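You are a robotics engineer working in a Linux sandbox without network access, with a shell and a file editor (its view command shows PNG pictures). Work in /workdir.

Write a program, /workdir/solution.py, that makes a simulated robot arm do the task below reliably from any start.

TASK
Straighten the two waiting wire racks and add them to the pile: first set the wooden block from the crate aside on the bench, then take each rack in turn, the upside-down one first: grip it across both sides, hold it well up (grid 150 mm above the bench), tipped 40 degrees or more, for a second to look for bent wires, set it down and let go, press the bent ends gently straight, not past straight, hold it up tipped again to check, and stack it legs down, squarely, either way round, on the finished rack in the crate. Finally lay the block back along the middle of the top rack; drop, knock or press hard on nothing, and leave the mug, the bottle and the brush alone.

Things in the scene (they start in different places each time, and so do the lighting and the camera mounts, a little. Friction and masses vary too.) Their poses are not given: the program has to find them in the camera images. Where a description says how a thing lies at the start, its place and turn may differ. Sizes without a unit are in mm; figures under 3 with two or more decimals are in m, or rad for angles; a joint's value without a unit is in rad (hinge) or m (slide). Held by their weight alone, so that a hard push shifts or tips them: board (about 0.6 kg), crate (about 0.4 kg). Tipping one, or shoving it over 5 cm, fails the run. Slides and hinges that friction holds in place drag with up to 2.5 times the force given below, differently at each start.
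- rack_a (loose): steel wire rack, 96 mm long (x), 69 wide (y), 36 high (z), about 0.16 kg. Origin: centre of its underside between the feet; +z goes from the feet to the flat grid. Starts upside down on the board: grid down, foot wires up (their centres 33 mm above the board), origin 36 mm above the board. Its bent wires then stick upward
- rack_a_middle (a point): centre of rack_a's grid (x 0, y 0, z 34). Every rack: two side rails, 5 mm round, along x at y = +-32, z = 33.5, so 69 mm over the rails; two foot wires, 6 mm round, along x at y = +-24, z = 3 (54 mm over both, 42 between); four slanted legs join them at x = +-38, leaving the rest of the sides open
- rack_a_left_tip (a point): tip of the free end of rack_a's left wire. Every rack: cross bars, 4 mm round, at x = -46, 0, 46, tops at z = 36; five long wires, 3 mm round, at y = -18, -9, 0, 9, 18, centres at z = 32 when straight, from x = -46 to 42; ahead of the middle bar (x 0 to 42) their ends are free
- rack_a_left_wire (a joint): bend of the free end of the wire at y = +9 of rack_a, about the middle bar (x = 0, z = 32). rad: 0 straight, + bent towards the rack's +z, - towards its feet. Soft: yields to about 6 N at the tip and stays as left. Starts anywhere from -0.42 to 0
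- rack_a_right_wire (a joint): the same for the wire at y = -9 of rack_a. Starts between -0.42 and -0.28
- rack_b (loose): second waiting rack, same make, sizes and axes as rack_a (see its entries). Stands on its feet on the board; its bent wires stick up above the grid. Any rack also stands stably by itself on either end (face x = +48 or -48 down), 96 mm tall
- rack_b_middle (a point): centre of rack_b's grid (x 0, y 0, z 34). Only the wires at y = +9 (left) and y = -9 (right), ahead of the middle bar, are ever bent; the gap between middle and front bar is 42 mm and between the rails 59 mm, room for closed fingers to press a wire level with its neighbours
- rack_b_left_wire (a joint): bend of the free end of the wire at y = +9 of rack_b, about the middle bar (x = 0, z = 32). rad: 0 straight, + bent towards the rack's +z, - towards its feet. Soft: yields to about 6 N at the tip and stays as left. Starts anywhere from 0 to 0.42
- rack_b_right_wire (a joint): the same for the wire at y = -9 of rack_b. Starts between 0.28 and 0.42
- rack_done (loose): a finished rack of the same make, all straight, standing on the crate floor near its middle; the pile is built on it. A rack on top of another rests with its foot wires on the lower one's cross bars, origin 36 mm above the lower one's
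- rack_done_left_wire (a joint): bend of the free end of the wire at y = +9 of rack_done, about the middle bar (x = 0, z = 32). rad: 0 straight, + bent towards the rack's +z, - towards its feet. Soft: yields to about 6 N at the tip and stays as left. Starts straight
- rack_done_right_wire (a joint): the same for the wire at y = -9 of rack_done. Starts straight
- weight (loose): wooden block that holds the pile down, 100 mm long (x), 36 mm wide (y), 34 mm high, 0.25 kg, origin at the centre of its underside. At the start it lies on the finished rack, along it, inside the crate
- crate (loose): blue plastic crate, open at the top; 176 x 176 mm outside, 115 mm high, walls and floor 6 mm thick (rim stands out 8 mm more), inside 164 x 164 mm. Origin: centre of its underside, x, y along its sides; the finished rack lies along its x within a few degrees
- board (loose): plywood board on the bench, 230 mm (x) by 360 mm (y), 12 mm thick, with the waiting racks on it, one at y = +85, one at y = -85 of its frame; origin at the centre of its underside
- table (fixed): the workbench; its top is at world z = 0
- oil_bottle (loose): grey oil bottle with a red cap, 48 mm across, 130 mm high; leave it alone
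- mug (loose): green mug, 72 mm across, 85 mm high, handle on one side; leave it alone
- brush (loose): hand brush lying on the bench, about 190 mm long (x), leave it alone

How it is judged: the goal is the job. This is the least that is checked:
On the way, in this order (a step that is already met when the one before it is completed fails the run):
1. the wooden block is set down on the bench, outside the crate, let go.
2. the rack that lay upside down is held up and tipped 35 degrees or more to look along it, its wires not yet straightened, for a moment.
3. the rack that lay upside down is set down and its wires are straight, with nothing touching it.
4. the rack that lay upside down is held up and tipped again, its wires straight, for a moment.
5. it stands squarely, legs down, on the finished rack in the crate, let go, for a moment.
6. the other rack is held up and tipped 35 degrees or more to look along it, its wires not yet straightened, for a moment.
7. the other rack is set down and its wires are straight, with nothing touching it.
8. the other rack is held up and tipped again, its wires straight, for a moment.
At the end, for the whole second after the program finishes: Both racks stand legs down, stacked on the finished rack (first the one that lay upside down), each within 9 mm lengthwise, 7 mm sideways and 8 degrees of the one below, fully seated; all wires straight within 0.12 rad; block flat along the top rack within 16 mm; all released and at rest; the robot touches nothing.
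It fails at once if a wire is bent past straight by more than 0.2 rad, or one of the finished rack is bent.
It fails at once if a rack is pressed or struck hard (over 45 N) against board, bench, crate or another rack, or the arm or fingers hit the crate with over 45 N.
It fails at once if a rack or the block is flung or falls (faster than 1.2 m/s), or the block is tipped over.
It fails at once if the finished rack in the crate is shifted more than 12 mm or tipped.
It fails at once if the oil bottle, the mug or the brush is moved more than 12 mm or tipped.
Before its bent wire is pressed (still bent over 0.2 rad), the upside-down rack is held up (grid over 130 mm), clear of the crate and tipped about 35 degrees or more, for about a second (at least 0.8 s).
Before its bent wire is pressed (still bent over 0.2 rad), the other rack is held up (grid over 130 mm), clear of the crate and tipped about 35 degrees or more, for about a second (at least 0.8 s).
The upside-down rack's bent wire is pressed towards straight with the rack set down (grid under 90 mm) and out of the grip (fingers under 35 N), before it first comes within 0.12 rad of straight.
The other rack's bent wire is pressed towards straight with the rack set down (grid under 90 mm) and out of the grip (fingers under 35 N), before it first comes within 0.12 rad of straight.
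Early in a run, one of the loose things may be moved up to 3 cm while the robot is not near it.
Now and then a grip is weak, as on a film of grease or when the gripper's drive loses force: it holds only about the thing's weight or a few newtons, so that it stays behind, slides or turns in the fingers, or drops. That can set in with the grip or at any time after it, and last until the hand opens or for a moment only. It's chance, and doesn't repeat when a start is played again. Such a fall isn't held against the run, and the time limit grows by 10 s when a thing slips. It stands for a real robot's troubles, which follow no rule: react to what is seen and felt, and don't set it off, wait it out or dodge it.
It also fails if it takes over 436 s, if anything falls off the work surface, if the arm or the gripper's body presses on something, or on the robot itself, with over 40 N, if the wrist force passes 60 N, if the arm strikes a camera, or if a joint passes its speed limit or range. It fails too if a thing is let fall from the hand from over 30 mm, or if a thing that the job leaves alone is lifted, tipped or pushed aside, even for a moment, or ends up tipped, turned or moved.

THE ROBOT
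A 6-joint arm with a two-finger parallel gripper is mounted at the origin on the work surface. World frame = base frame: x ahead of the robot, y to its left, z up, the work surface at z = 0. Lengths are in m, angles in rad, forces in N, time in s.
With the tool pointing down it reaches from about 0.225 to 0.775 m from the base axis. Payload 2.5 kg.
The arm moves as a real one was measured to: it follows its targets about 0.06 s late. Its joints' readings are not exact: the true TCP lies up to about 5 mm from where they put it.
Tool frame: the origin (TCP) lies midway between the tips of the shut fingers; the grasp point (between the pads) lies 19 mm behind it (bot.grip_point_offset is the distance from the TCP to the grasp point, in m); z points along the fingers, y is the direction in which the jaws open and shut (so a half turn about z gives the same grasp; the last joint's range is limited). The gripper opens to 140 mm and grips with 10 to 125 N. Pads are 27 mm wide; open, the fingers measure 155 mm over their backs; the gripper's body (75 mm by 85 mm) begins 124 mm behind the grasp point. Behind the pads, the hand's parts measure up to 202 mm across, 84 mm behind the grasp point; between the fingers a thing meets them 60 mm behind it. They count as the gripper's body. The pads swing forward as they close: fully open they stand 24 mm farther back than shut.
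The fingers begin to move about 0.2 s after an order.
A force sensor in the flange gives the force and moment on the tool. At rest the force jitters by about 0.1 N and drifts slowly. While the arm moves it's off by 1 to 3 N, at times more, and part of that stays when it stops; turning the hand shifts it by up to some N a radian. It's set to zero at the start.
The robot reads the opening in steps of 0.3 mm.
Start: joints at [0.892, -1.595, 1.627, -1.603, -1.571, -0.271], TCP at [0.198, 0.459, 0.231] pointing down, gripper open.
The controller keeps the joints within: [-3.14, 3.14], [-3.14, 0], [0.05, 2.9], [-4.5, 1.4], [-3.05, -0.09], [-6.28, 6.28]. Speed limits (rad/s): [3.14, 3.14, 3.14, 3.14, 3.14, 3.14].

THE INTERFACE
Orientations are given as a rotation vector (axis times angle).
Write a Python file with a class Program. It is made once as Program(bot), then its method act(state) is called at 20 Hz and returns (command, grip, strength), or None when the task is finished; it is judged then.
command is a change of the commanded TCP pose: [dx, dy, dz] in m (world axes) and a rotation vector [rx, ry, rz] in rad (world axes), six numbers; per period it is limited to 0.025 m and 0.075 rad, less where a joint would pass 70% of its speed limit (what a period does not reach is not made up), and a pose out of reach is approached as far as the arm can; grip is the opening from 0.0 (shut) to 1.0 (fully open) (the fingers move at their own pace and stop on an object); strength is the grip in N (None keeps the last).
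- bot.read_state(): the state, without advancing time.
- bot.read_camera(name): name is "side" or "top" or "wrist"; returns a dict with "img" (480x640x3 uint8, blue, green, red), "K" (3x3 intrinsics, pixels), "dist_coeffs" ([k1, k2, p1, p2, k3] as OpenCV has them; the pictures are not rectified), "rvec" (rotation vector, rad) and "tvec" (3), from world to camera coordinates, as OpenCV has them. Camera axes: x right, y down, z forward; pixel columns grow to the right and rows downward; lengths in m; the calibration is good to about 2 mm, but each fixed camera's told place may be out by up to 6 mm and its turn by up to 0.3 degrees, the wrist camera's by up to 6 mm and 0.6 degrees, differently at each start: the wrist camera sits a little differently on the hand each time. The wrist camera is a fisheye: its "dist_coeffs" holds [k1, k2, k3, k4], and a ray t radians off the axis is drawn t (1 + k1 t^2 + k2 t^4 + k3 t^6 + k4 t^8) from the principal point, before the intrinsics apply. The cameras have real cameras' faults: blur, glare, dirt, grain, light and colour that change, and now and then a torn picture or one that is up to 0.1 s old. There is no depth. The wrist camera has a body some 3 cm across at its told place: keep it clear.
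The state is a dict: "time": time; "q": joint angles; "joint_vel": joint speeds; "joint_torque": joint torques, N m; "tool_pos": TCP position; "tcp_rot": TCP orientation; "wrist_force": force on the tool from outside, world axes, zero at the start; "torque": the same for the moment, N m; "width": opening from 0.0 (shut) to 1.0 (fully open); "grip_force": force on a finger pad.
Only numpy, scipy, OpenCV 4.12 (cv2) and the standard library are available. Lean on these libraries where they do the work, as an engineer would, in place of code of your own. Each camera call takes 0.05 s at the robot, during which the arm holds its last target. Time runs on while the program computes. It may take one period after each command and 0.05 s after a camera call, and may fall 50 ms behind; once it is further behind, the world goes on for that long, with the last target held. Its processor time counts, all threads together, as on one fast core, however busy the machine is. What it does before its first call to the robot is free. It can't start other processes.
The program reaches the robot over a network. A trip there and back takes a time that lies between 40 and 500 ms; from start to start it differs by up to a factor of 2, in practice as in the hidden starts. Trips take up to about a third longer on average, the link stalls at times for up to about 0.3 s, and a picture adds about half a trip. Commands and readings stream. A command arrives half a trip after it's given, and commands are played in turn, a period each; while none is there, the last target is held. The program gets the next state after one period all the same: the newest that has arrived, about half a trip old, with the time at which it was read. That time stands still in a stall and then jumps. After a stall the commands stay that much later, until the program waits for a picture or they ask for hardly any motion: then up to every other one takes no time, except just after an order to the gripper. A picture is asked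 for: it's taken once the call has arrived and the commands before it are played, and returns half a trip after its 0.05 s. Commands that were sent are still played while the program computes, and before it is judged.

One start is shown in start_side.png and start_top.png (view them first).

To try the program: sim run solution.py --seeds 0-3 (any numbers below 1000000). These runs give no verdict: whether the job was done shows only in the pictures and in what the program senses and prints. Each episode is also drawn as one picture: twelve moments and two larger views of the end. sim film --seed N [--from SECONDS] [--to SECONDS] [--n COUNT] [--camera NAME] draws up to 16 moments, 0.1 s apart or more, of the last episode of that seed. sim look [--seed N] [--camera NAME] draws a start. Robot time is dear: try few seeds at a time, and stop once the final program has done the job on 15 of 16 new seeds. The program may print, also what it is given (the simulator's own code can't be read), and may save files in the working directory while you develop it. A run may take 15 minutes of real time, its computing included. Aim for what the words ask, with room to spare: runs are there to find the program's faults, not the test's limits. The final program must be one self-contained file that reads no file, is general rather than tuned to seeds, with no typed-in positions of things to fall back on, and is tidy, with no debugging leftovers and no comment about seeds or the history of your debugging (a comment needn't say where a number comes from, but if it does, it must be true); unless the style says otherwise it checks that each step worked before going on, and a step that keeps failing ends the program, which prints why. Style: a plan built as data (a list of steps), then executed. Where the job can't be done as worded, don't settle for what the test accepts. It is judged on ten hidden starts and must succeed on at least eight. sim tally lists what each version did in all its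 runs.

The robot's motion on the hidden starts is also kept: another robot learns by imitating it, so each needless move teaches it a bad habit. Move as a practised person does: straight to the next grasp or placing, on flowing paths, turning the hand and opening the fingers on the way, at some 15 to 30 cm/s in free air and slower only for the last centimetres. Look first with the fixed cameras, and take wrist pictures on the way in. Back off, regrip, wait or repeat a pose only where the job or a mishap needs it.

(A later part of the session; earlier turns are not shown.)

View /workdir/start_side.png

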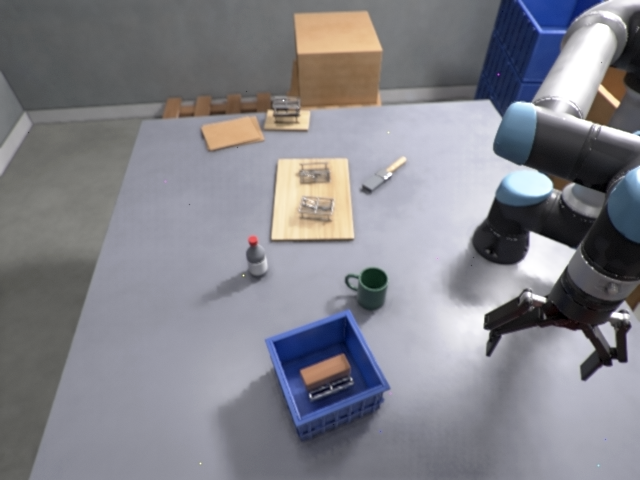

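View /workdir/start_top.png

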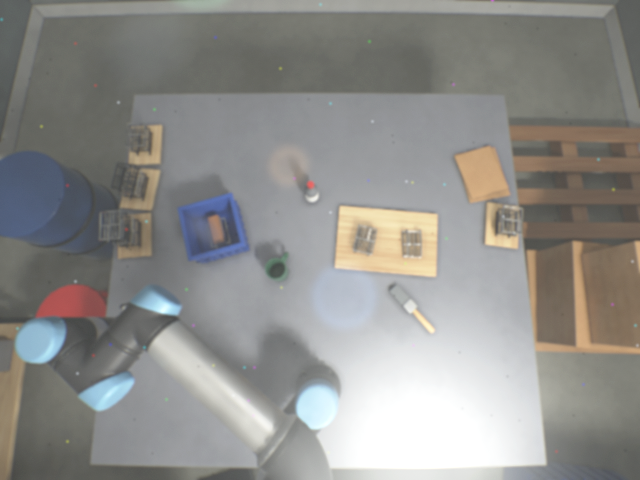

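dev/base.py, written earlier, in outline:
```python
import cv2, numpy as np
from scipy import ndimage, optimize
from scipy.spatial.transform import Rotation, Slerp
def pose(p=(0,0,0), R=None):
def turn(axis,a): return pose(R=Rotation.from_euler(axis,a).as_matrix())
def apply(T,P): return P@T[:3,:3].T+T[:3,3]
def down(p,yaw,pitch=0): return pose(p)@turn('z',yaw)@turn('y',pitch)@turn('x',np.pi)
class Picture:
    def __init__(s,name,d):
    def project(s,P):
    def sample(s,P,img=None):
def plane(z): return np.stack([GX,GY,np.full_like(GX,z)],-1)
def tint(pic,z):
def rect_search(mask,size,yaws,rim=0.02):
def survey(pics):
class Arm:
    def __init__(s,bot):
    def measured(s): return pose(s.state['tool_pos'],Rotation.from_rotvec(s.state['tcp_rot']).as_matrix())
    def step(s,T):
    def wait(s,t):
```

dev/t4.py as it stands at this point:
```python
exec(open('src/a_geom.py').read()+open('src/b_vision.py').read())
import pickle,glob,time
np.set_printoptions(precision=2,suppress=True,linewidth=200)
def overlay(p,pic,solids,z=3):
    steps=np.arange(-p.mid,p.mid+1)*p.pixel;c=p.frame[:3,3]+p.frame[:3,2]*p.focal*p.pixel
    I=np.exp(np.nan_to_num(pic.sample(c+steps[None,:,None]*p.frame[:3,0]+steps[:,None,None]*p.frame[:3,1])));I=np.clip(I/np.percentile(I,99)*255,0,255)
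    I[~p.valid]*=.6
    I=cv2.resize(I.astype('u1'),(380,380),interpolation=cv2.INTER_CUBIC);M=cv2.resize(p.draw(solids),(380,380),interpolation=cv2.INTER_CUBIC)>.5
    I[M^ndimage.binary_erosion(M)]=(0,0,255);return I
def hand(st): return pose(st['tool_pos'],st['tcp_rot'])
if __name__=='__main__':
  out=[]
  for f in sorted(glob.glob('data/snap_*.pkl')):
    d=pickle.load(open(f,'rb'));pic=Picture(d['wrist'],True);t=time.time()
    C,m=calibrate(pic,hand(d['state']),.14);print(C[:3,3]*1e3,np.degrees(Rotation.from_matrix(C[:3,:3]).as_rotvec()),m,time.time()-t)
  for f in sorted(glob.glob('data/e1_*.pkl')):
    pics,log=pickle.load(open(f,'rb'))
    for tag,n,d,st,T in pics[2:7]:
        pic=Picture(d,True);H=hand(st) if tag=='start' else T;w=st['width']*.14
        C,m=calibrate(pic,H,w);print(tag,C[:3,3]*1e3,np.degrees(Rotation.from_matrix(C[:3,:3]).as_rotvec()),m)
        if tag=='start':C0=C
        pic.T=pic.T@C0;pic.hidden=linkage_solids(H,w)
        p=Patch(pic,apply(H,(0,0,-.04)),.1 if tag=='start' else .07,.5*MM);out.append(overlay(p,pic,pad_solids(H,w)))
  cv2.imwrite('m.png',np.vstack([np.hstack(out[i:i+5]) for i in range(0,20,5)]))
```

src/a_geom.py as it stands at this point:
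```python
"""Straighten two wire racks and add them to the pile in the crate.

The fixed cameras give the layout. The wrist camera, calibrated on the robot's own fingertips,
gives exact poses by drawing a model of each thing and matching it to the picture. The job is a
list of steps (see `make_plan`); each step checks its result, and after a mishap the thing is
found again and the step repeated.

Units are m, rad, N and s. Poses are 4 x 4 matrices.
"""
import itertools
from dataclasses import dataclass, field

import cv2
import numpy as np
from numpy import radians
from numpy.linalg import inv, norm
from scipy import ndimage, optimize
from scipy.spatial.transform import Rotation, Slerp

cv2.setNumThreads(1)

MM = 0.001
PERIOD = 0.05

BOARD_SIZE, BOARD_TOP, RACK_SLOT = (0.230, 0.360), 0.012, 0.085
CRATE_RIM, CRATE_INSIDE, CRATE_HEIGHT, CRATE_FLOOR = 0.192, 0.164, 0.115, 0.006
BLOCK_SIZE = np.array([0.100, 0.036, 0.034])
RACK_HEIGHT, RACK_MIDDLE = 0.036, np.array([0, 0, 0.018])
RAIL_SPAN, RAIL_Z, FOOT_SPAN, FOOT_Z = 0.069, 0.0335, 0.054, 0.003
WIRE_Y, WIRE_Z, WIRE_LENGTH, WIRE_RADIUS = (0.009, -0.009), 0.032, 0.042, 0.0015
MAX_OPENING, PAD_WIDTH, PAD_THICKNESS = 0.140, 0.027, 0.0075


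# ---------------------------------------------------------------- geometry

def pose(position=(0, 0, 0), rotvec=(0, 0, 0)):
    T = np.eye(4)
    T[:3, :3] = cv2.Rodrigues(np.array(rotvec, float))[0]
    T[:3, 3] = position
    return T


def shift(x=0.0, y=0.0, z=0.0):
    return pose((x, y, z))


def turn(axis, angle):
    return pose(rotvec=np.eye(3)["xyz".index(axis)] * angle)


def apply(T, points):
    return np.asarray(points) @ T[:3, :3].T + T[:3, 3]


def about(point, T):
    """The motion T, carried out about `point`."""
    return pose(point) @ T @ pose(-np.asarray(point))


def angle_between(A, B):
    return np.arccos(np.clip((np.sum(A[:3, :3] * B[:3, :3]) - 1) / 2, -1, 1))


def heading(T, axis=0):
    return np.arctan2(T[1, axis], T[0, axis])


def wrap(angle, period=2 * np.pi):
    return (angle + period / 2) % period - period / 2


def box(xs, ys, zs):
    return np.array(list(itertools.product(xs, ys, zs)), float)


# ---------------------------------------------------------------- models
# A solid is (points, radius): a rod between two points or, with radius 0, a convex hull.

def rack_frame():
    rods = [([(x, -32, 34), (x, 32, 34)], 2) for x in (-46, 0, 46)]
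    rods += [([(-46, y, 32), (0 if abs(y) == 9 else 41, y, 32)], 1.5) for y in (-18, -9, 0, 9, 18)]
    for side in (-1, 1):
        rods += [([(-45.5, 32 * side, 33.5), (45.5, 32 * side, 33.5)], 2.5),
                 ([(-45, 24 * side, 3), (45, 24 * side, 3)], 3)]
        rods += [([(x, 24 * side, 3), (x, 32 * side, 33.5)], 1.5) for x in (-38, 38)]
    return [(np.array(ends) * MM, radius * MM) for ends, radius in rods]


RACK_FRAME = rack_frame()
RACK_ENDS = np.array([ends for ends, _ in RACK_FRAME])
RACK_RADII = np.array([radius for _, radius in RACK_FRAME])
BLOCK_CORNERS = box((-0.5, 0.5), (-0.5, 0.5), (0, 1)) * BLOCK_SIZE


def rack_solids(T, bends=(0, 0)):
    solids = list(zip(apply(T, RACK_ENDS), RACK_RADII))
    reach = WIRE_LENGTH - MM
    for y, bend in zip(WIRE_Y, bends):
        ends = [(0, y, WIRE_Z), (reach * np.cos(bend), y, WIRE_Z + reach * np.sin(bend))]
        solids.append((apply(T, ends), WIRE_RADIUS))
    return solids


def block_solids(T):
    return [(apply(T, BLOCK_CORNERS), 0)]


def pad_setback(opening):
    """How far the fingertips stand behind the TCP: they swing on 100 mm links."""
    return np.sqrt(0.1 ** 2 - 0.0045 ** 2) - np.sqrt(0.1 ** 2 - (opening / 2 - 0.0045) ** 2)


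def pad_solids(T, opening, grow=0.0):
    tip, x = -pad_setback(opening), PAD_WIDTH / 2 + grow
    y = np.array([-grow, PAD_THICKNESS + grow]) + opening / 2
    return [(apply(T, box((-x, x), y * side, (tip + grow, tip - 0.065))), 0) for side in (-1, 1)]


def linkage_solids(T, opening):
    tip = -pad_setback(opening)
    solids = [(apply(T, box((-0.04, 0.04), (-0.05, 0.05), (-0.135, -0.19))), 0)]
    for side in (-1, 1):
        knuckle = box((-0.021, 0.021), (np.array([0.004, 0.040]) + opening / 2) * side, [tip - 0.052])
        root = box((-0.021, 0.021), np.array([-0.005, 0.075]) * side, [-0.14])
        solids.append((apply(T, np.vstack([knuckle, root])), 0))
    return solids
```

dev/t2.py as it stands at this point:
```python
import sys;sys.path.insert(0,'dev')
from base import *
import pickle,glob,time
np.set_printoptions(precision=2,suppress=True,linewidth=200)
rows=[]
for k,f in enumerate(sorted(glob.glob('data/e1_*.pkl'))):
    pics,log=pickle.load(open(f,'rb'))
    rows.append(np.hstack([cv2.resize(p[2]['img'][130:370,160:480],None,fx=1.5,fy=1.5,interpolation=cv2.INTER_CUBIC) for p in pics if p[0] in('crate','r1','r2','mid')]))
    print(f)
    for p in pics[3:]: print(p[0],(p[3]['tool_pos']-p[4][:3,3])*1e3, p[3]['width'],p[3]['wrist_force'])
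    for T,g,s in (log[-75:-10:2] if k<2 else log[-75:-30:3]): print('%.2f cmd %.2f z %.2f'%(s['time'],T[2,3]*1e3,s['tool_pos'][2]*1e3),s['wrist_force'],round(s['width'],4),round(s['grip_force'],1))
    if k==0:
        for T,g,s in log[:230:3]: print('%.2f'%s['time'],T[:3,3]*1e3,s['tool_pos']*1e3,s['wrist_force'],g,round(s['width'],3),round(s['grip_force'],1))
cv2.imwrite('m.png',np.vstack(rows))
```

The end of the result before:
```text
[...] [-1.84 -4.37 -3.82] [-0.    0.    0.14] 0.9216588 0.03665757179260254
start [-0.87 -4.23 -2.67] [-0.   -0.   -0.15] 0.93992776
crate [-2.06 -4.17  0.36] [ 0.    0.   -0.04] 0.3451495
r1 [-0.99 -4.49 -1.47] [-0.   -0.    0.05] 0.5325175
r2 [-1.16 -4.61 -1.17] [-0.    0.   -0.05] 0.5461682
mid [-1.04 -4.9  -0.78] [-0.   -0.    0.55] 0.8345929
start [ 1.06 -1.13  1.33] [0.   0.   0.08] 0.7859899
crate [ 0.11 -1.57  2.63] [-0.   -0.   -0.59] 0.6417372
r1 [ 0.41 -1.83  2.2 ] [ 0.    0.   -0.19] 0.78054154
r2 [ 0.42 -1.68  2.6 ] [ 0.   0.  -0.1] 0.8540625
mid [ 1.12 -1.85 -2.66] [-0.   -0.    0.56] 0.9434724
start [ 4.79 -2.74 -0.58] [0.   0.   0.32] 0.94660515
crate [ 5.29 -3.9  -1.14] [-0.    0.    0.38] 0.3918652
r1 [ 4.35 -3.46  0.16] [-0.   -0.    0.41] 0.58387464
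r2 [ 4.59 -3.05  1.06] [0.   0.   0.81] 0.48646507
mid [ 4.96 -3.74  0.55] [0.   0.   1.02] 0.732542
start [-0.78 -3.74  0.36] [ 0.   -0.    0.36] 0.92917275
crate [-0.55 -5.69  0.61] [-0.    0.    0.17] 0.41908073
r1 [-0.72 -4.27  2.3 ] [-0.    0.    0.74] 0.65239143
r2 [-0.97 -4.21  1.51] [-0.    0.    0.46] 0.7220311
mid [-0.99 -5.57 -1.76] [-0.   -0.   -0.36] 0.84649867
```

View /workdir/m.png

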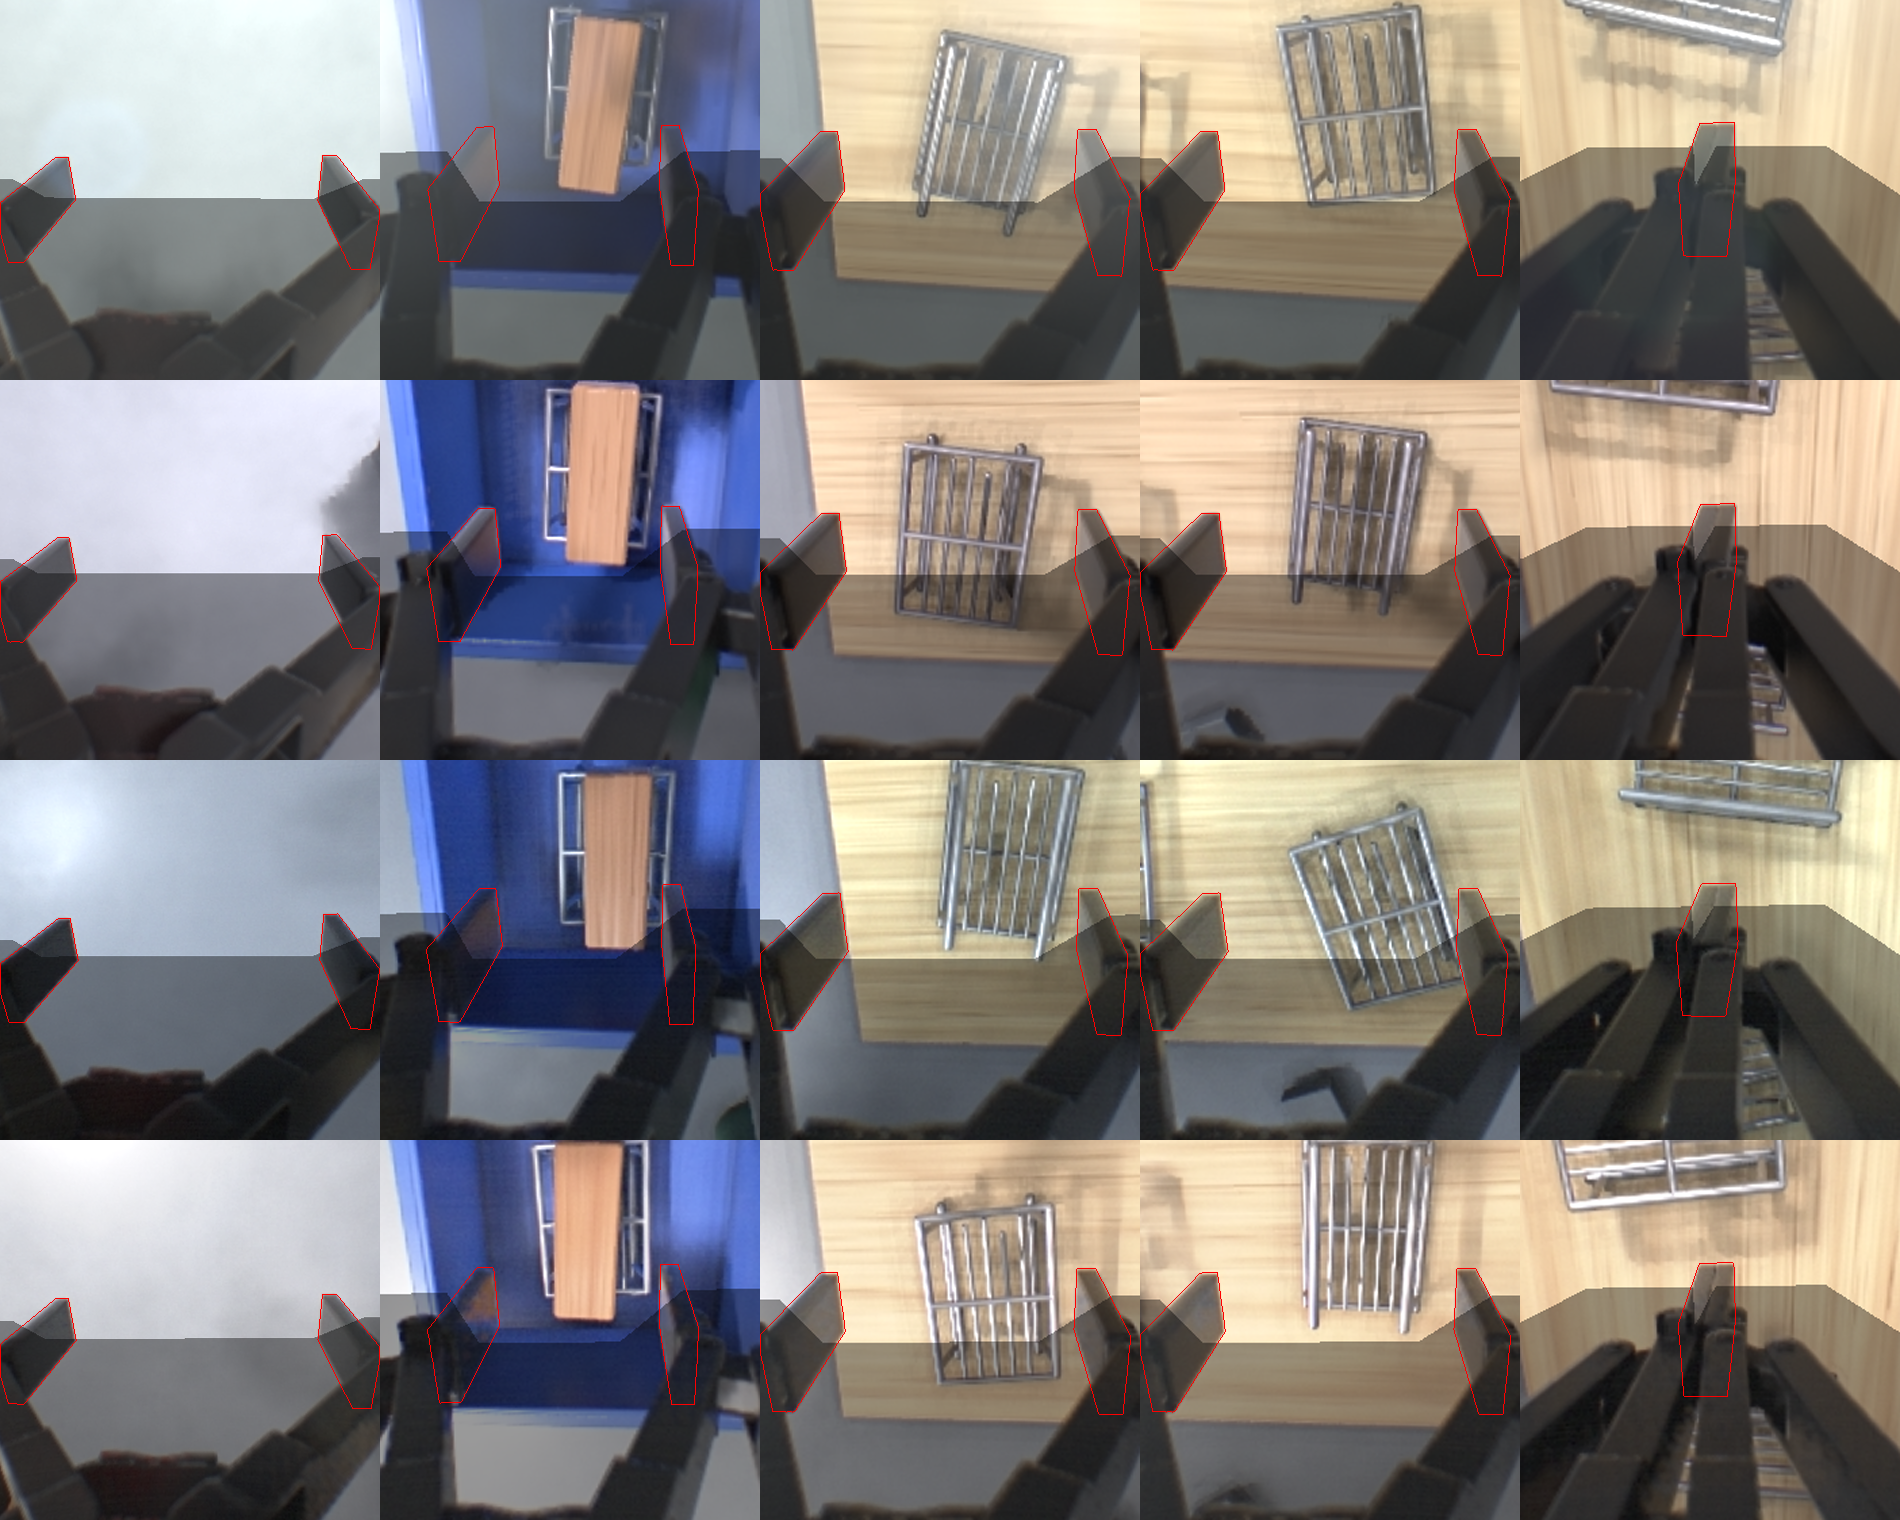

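```bash
cd /workdir; python3 - <<'E'
s=open('src/a_geom.py').read()
s=s.replace("box((-0.04, 0.04), (-0.05, 0.05), (-0.135, -0.19))","box((-0.03, 0.03), (-0.05, 0.05), (-0.145, -0.19))")
s=s.replace("box((-0.021, 0.021), (np.array([0.004, 0.040]) + opening / 2) * side, [tip - 0.052])","box((-0.017, 0.017), (np.array([0.002, 0.036]) + opening / 2) * side, [tip - 0.056])")
s=s.replace("box((-0.021, 0.021), np.array([-0.005, 0.075]) * side, [-0.14])","box((-0.021, 0.021), np.array([0, 0.075]) * side, [-0.15])")
open('src/a_geom.py','w').write(s)
E
cat > dev/t5.py <<'E'
import sys;sys.path.insert(0,'dev')
from t4 import *
import base
out=[]
for f in sorted(glob.glob('data/e1_*.pkl')):
    pics,log=pickle.load(open(f,'rb'))
    board,crate=base.survey([base.Picture(p[1],p[2]) for p in pics[:2]]);B=shift(board[1],board[2],.012)@turn('z',board[3])
    print(f)
    C0,_=calibrate(Picture(pics[2][2],True),hand(pics[2][3]),.14)
    fixed=[Picture(p[2]) for p in pics[:2]]
    for slot in (.085,-.085):
      c=apply(B,(0,slot,.018));t=time.time();res=[]
      ps=[Patch(p,c,.10,2*MM) for p in fixed]
      for face in(0,np.pi):
        poses=[pose(c)@turn('z',y)@turn('x',face)@pose(-RACK_MIDDLE) for y in radians(np.arange(-90,90,10))]
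        cands=[T for p in ps for _,T in search(p,rack_solids,poses,RACK_MIDDLE,.04)[:2]]
        r=max([fit_pose(ps,rack_solids,T,RACK_MIDDLE,(9,9,0,0,0,9),rounds=3) for T in cands],key=lambda r:r[1]);res.append(r)
        print('  fixed',face,apply(r[0],RACK_MIDDLE)*1e3,np.degrees(heading(r[0])).round(1),r[1],time.time()-t)
      for tag,n,d,st,H in pics[4:8]:
        if slot<0 and tag in('mid','low'):continue
        pic=Picture(d,True);w=st['width']*.14;pic.T=pic.T@C0;pic.hidden=linkage_solids(H,w)+pad_solids(H,w,.002)
        t=time.time();p=Patch(pic,c,.10,1.5*MM,soft=.001)
        poses=[pose(c)@turn('z',y)@turn('x',face)@pose(-RACK_MIDDLE) for face in(0,np.pi) for y in radians(np.arange(-90,90,6))]
        S=search(p,rack_solids,poses,RACK_MIDDLE,.04);T=S[0][1];other=next(m for m,U in S if U[2,2]*T[2,2]<0);t1=time.time()-t
        p=Patch(pic,apply(T,RACK_MIDDLE),.07,near=rack_solids(T))
        T,m=fit_pose([p],rack_solids,T,RACK_MIDDLE,(9,9,0,0,0,9))
        T0=T
        T,m=fit_pose([p],rack_solids,T,RACK_MIDDLE,(9,9,9,0,0,9));t2=time.time()-t
        bs=[]
        for U in(T,T@turn('z',np.pi)):
            b=[0,0];sg=np.sign(T[2,2])
            for i in(1,0):
                A=np.arange(-.1,.5,.04)*sg
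                sc=[p.match(rack_solids(U,[a if j==i else b[j] for j in(0,1)])) for a in A];b[i]=A[np.argmax(sc)]
            bs.append((max(sc),b,U))
        bs.sort(key=lambda x:-x[0]);_,b,U=bs[0]
        U,m=fit_pose([p],lambda T:rack_solids(T,b),U,RACK_MIDDLE,(9,9,9,0,0,9))
        print(tag,'%.2f/%.2f'%(S[0][0],other),int(T[2,2]),apply(T0,RACK_MIDDLE)*1e3,apply(U,RACK_MIDDLE)*1e3,np.degrees(heading(U)).round(1),'%.3f %.3f'%(bs[0][0],bs[1][0]),np.array(b),'%.2f %.2f %.2f'%(t1,t2,time.time()-t))
        out.append(overlay(p,pic,rack_solids(U,b)))
cv2.imwrite('m.png',np.vstack([np.hstack(out[i:i+6]) for i in range(0,24,6)]))
E
OMP_NUM_THREADS=1 python3 dev/t5.py
```

View /workdir/m.png

```text
data/e1_1799223968625.pkl
  fixed 0 [ 453.92 -193.12   30.  ] -9.8 0.09188563 0.19043326377868652
  fixed 3.141592653589793 [ 461.94 -162.7    30.  ] -11.2 0.18969825 0.38483691215515137
r1 0.52/0.12 -1 [ 447.21 -176.91   30.  ] [ 447.6  -176.98   31.5 ] -10.1 0.750 0.743 [ 0.06 -0.38] 0.12 0.17 0.23
r2 0.51/0.20 -1 [ 447.3  -177.41   30.  ] [ 447.35 -177.49   30.11] -10.1 0.785 0.690 [-0.14 -0.38] 0.11 0.17 0.24
mid 0.41/0.12 -1 [ 447.46 -176.28   30.  ] [ 447.53 -176.26   30.42] -10.3 0.732 0.730 [-0.02  0.1 ] 0.11 0.16 0.24
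low 0.45/0.13 -1 [ 447.31 -175.9    30.  ] [ 447.46 -175.88   30.99] -10.2 0.713 0.711 [-0.02  0.06] 0.12 0.18 0.24
  fixed 0 [ 487.02 -328.51   30.  ] 10.0 0.2174713 0.1730186939239502
  fixed 3.141592653589793 [ 490.   -347.62   30.  ] 10.0 0.18653733 0.33170032501220703
r1 0.34/0.11 1 [ 473.29 -346.44   30.  ] [ 474.24 -344.17   33.86] 9.9 0.799 0.720 [0.18 0.38] 0.12 0.19 0.28
r2 0.55/0.08 1 [ 473.06 -344.41   30.  ] [ 473.23 -344.47   30.68] 9.9 0.849 0.824 [0.18 0.34] 0.12 0.18 0.24
data/e1_1799223969550.pkl
  fixed 0 [ 483.17 -241.54   30.  ] -1.8 0.27744374 0.18607187271118164
  fixed 3.141592653589793 [ 490.65 -248.96   30.  ] -1.2 0.15323567 0.3848094940185547
r1 0.59/0.12 1 [ 479.47 -243.65   30.  ] [ 479.69 -243.68   30.65] -1.7 0.884 0.872 [0.06 0.3 ] 0.12 0.18 0.24
r2 0.34/0.17 1 [ 479.79 -242.14   30.  ] [ 480.68 -244.23   33.  ] -2.1 0.814 0.684 [0.1  0.42] 0.11 0.18 0.25
mid 0.66/0.12 1 [ 479.96 -242.4    30.  ] [ 480.04 -242.4    30.66] -1.7 0.902 0.893 [0.1  0.22] 0.11 0.18 0.24
low 0.56/0.11 1 [ 480.21 -241.95   30.  ] [ 480.21 -241.95   30.  ] -1.8 0.884 0.877 [0.1  0.26] 0.12 0.16 0.22
  fixed 0 [ 513.09 -424.74   30.  ] -1.6 0.15815121 0.18764710426330566
  fixed 3.141592653589793 [ 510.95 -413.94   30.  ] -1.5 0.34039414 0.3771545886993408
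r1 0.48/0.20 -1 [ 504.89 -416.75   30.  ] [ 505.52 -415.15   32.82] -2.0 0.809 0.786 [-0.1  -0.42] 0.11 0.18 0.24
r2 0.51/0.13 -1 [ 504.42 -415.27   30.  ] [ 505.06 -415.34   32.33] -2.3 0.884 0.872 [ 0.1  -0.42] 0.12 0.17 0.23
data/e1_1799223969685.pkl
  fixed 0 [ 533.43 -157.25   30.  ] -1.6 0.13244635 0.19373178482055664
  fixed 3.141592653589793 [ 544.7  -169.61   30.  ] -1.2 0.14375818 0.38829803466796875
r1 0.35/0.11 -1 [ 543.63 -177.07   30.  ] [ 543.6  -177.04   29.86] -2.4 0.879 0.872 [-0.14 -0.34] 0.12 0.19 0.25
r2 0.30/0.19 -1 [ 543.8  -176.15   30.  ] [ 543.8  -176.15   30.  ] -2.2 0.790 0.730 [-0.18 -0.42] 0.12 0.16 0.22
mid 0.31/0.07 -1 [ 544.76 -176.64   30.  ] [ 544.74 -176.58   29.72] -2.3 0.859 0.845 [-0.18 -0.38] 0.12 0.16 0.23
low 0.31/0.08 -1 [ 544.86 -176.22   30.  ] [ 544.92 -176.05   30.88] -2.2 0.858 0.844 [-0.18 -0.38] 0.12 0.16 0.22
  fixed 0 [ 535.19 -332.61   30.  ] 21.6 0.22279096 0.1903378963470459
  fixed 3.141592653589793 [ 543.54 -339.9    30.  ] 20.6 0.17017442 0.37009668350219727
r1 0.41/0.24 1 [ 536.14 -348.89   30.  ] [ 536.83 -347.38   32.51] 22.4 0.824 0.813 [0.02 0.34] 0.12 0.17 0.23
r2 0.47/0.22 1 [ 536.18 -346.9    30.  ] [ 536.79 -346.99   31.88] 22.4 0.862 0.833 [-0.02  0.34] 0.12 0.20 0.28
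data/e1_1799223970656.pkl
  fixed 0 [ 481.62 -225.52   30.  ] 1.1 0.2044257 0.1950697898864746
  fixed 3.141592653589793 [ 489.29 -232.91   30.  ] 0.7 0.13767815 0.34006452560424805
r1 0.61/0.18 1 [ 474.54 -230.94   30.  ] [ 474.18 -230.88   28.93] 1.0 0.853 0.842 [0.06 0.34] 0.12 0.19 0.25
r2 0.38/0.17 1 [ 475.19 -229.47   30.  ] [ 475.82 -230.89   32.02] 0.7 0.854 0.669 [0.14 0.42] 0.12 0.18 0.24
mid 0.74/0.14 1 [ 474.98 -231.33   30.  ] [ 475.   -231.28   30.22] 0.9 0.901 0.883 [-0.02  0.26] 0.11 0.18 0.25
low 0.76/0.13 1 [ 475.36 -230.85   30.  ] [ 475.46 -230.85   30.73] 0.9 0.894 0.871 [0.06 0.3 ] 0.12 0.17 0.23
  fixed 0 [ 496.57 -385.21   30.  ] -6.8 0.15675625 0.20986151695251465
  fixed 3.141592653589793 [ 503.86 -394.35   30.  ] -5.6 0.18331078 0.40247035026550293
r1 0.62/0.25 -1 [ 496.68 -399.36   30.  ] [ 497.21 -398.32   31.96] -7.0 0.812 0.805 [-0.02 -0.38] 0.12 0.17 0.24
r2 0.72/0.23 -1 [ 496.52 -398.49   30.  ] [ 496.57 -398.52   29.93] -6.7 0.889 0.878 [ 0.02 -0.3 ] 0.12 0.15 0.22
```

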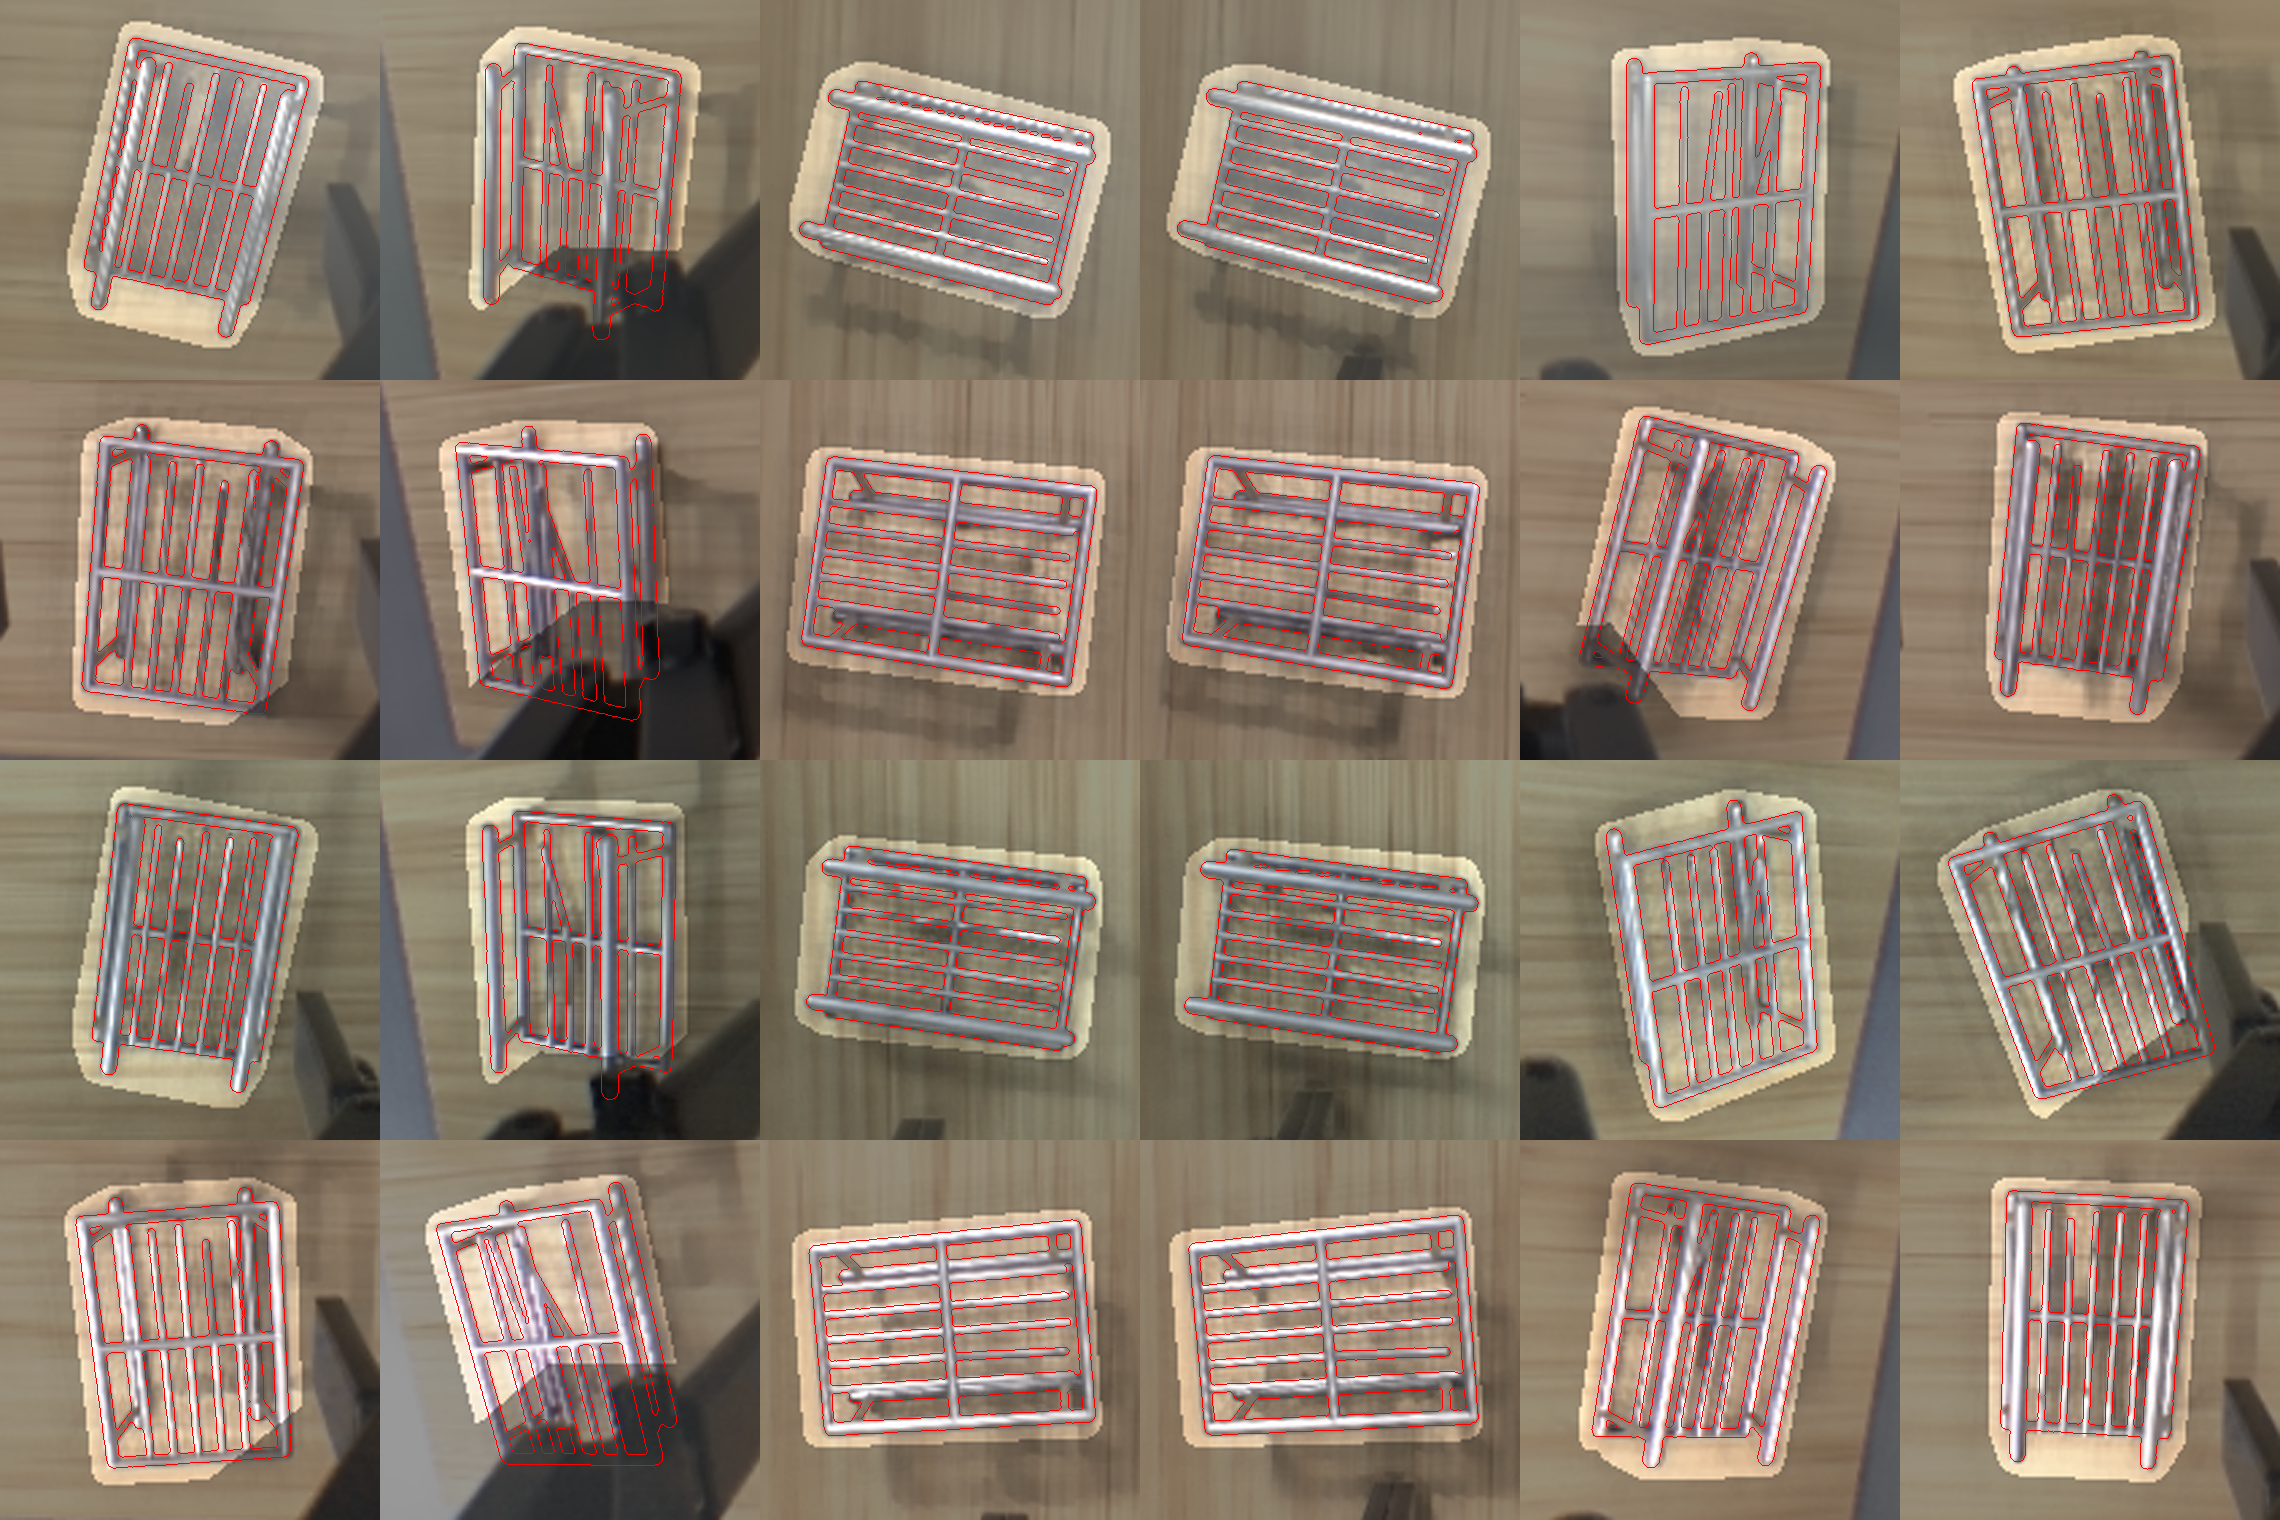

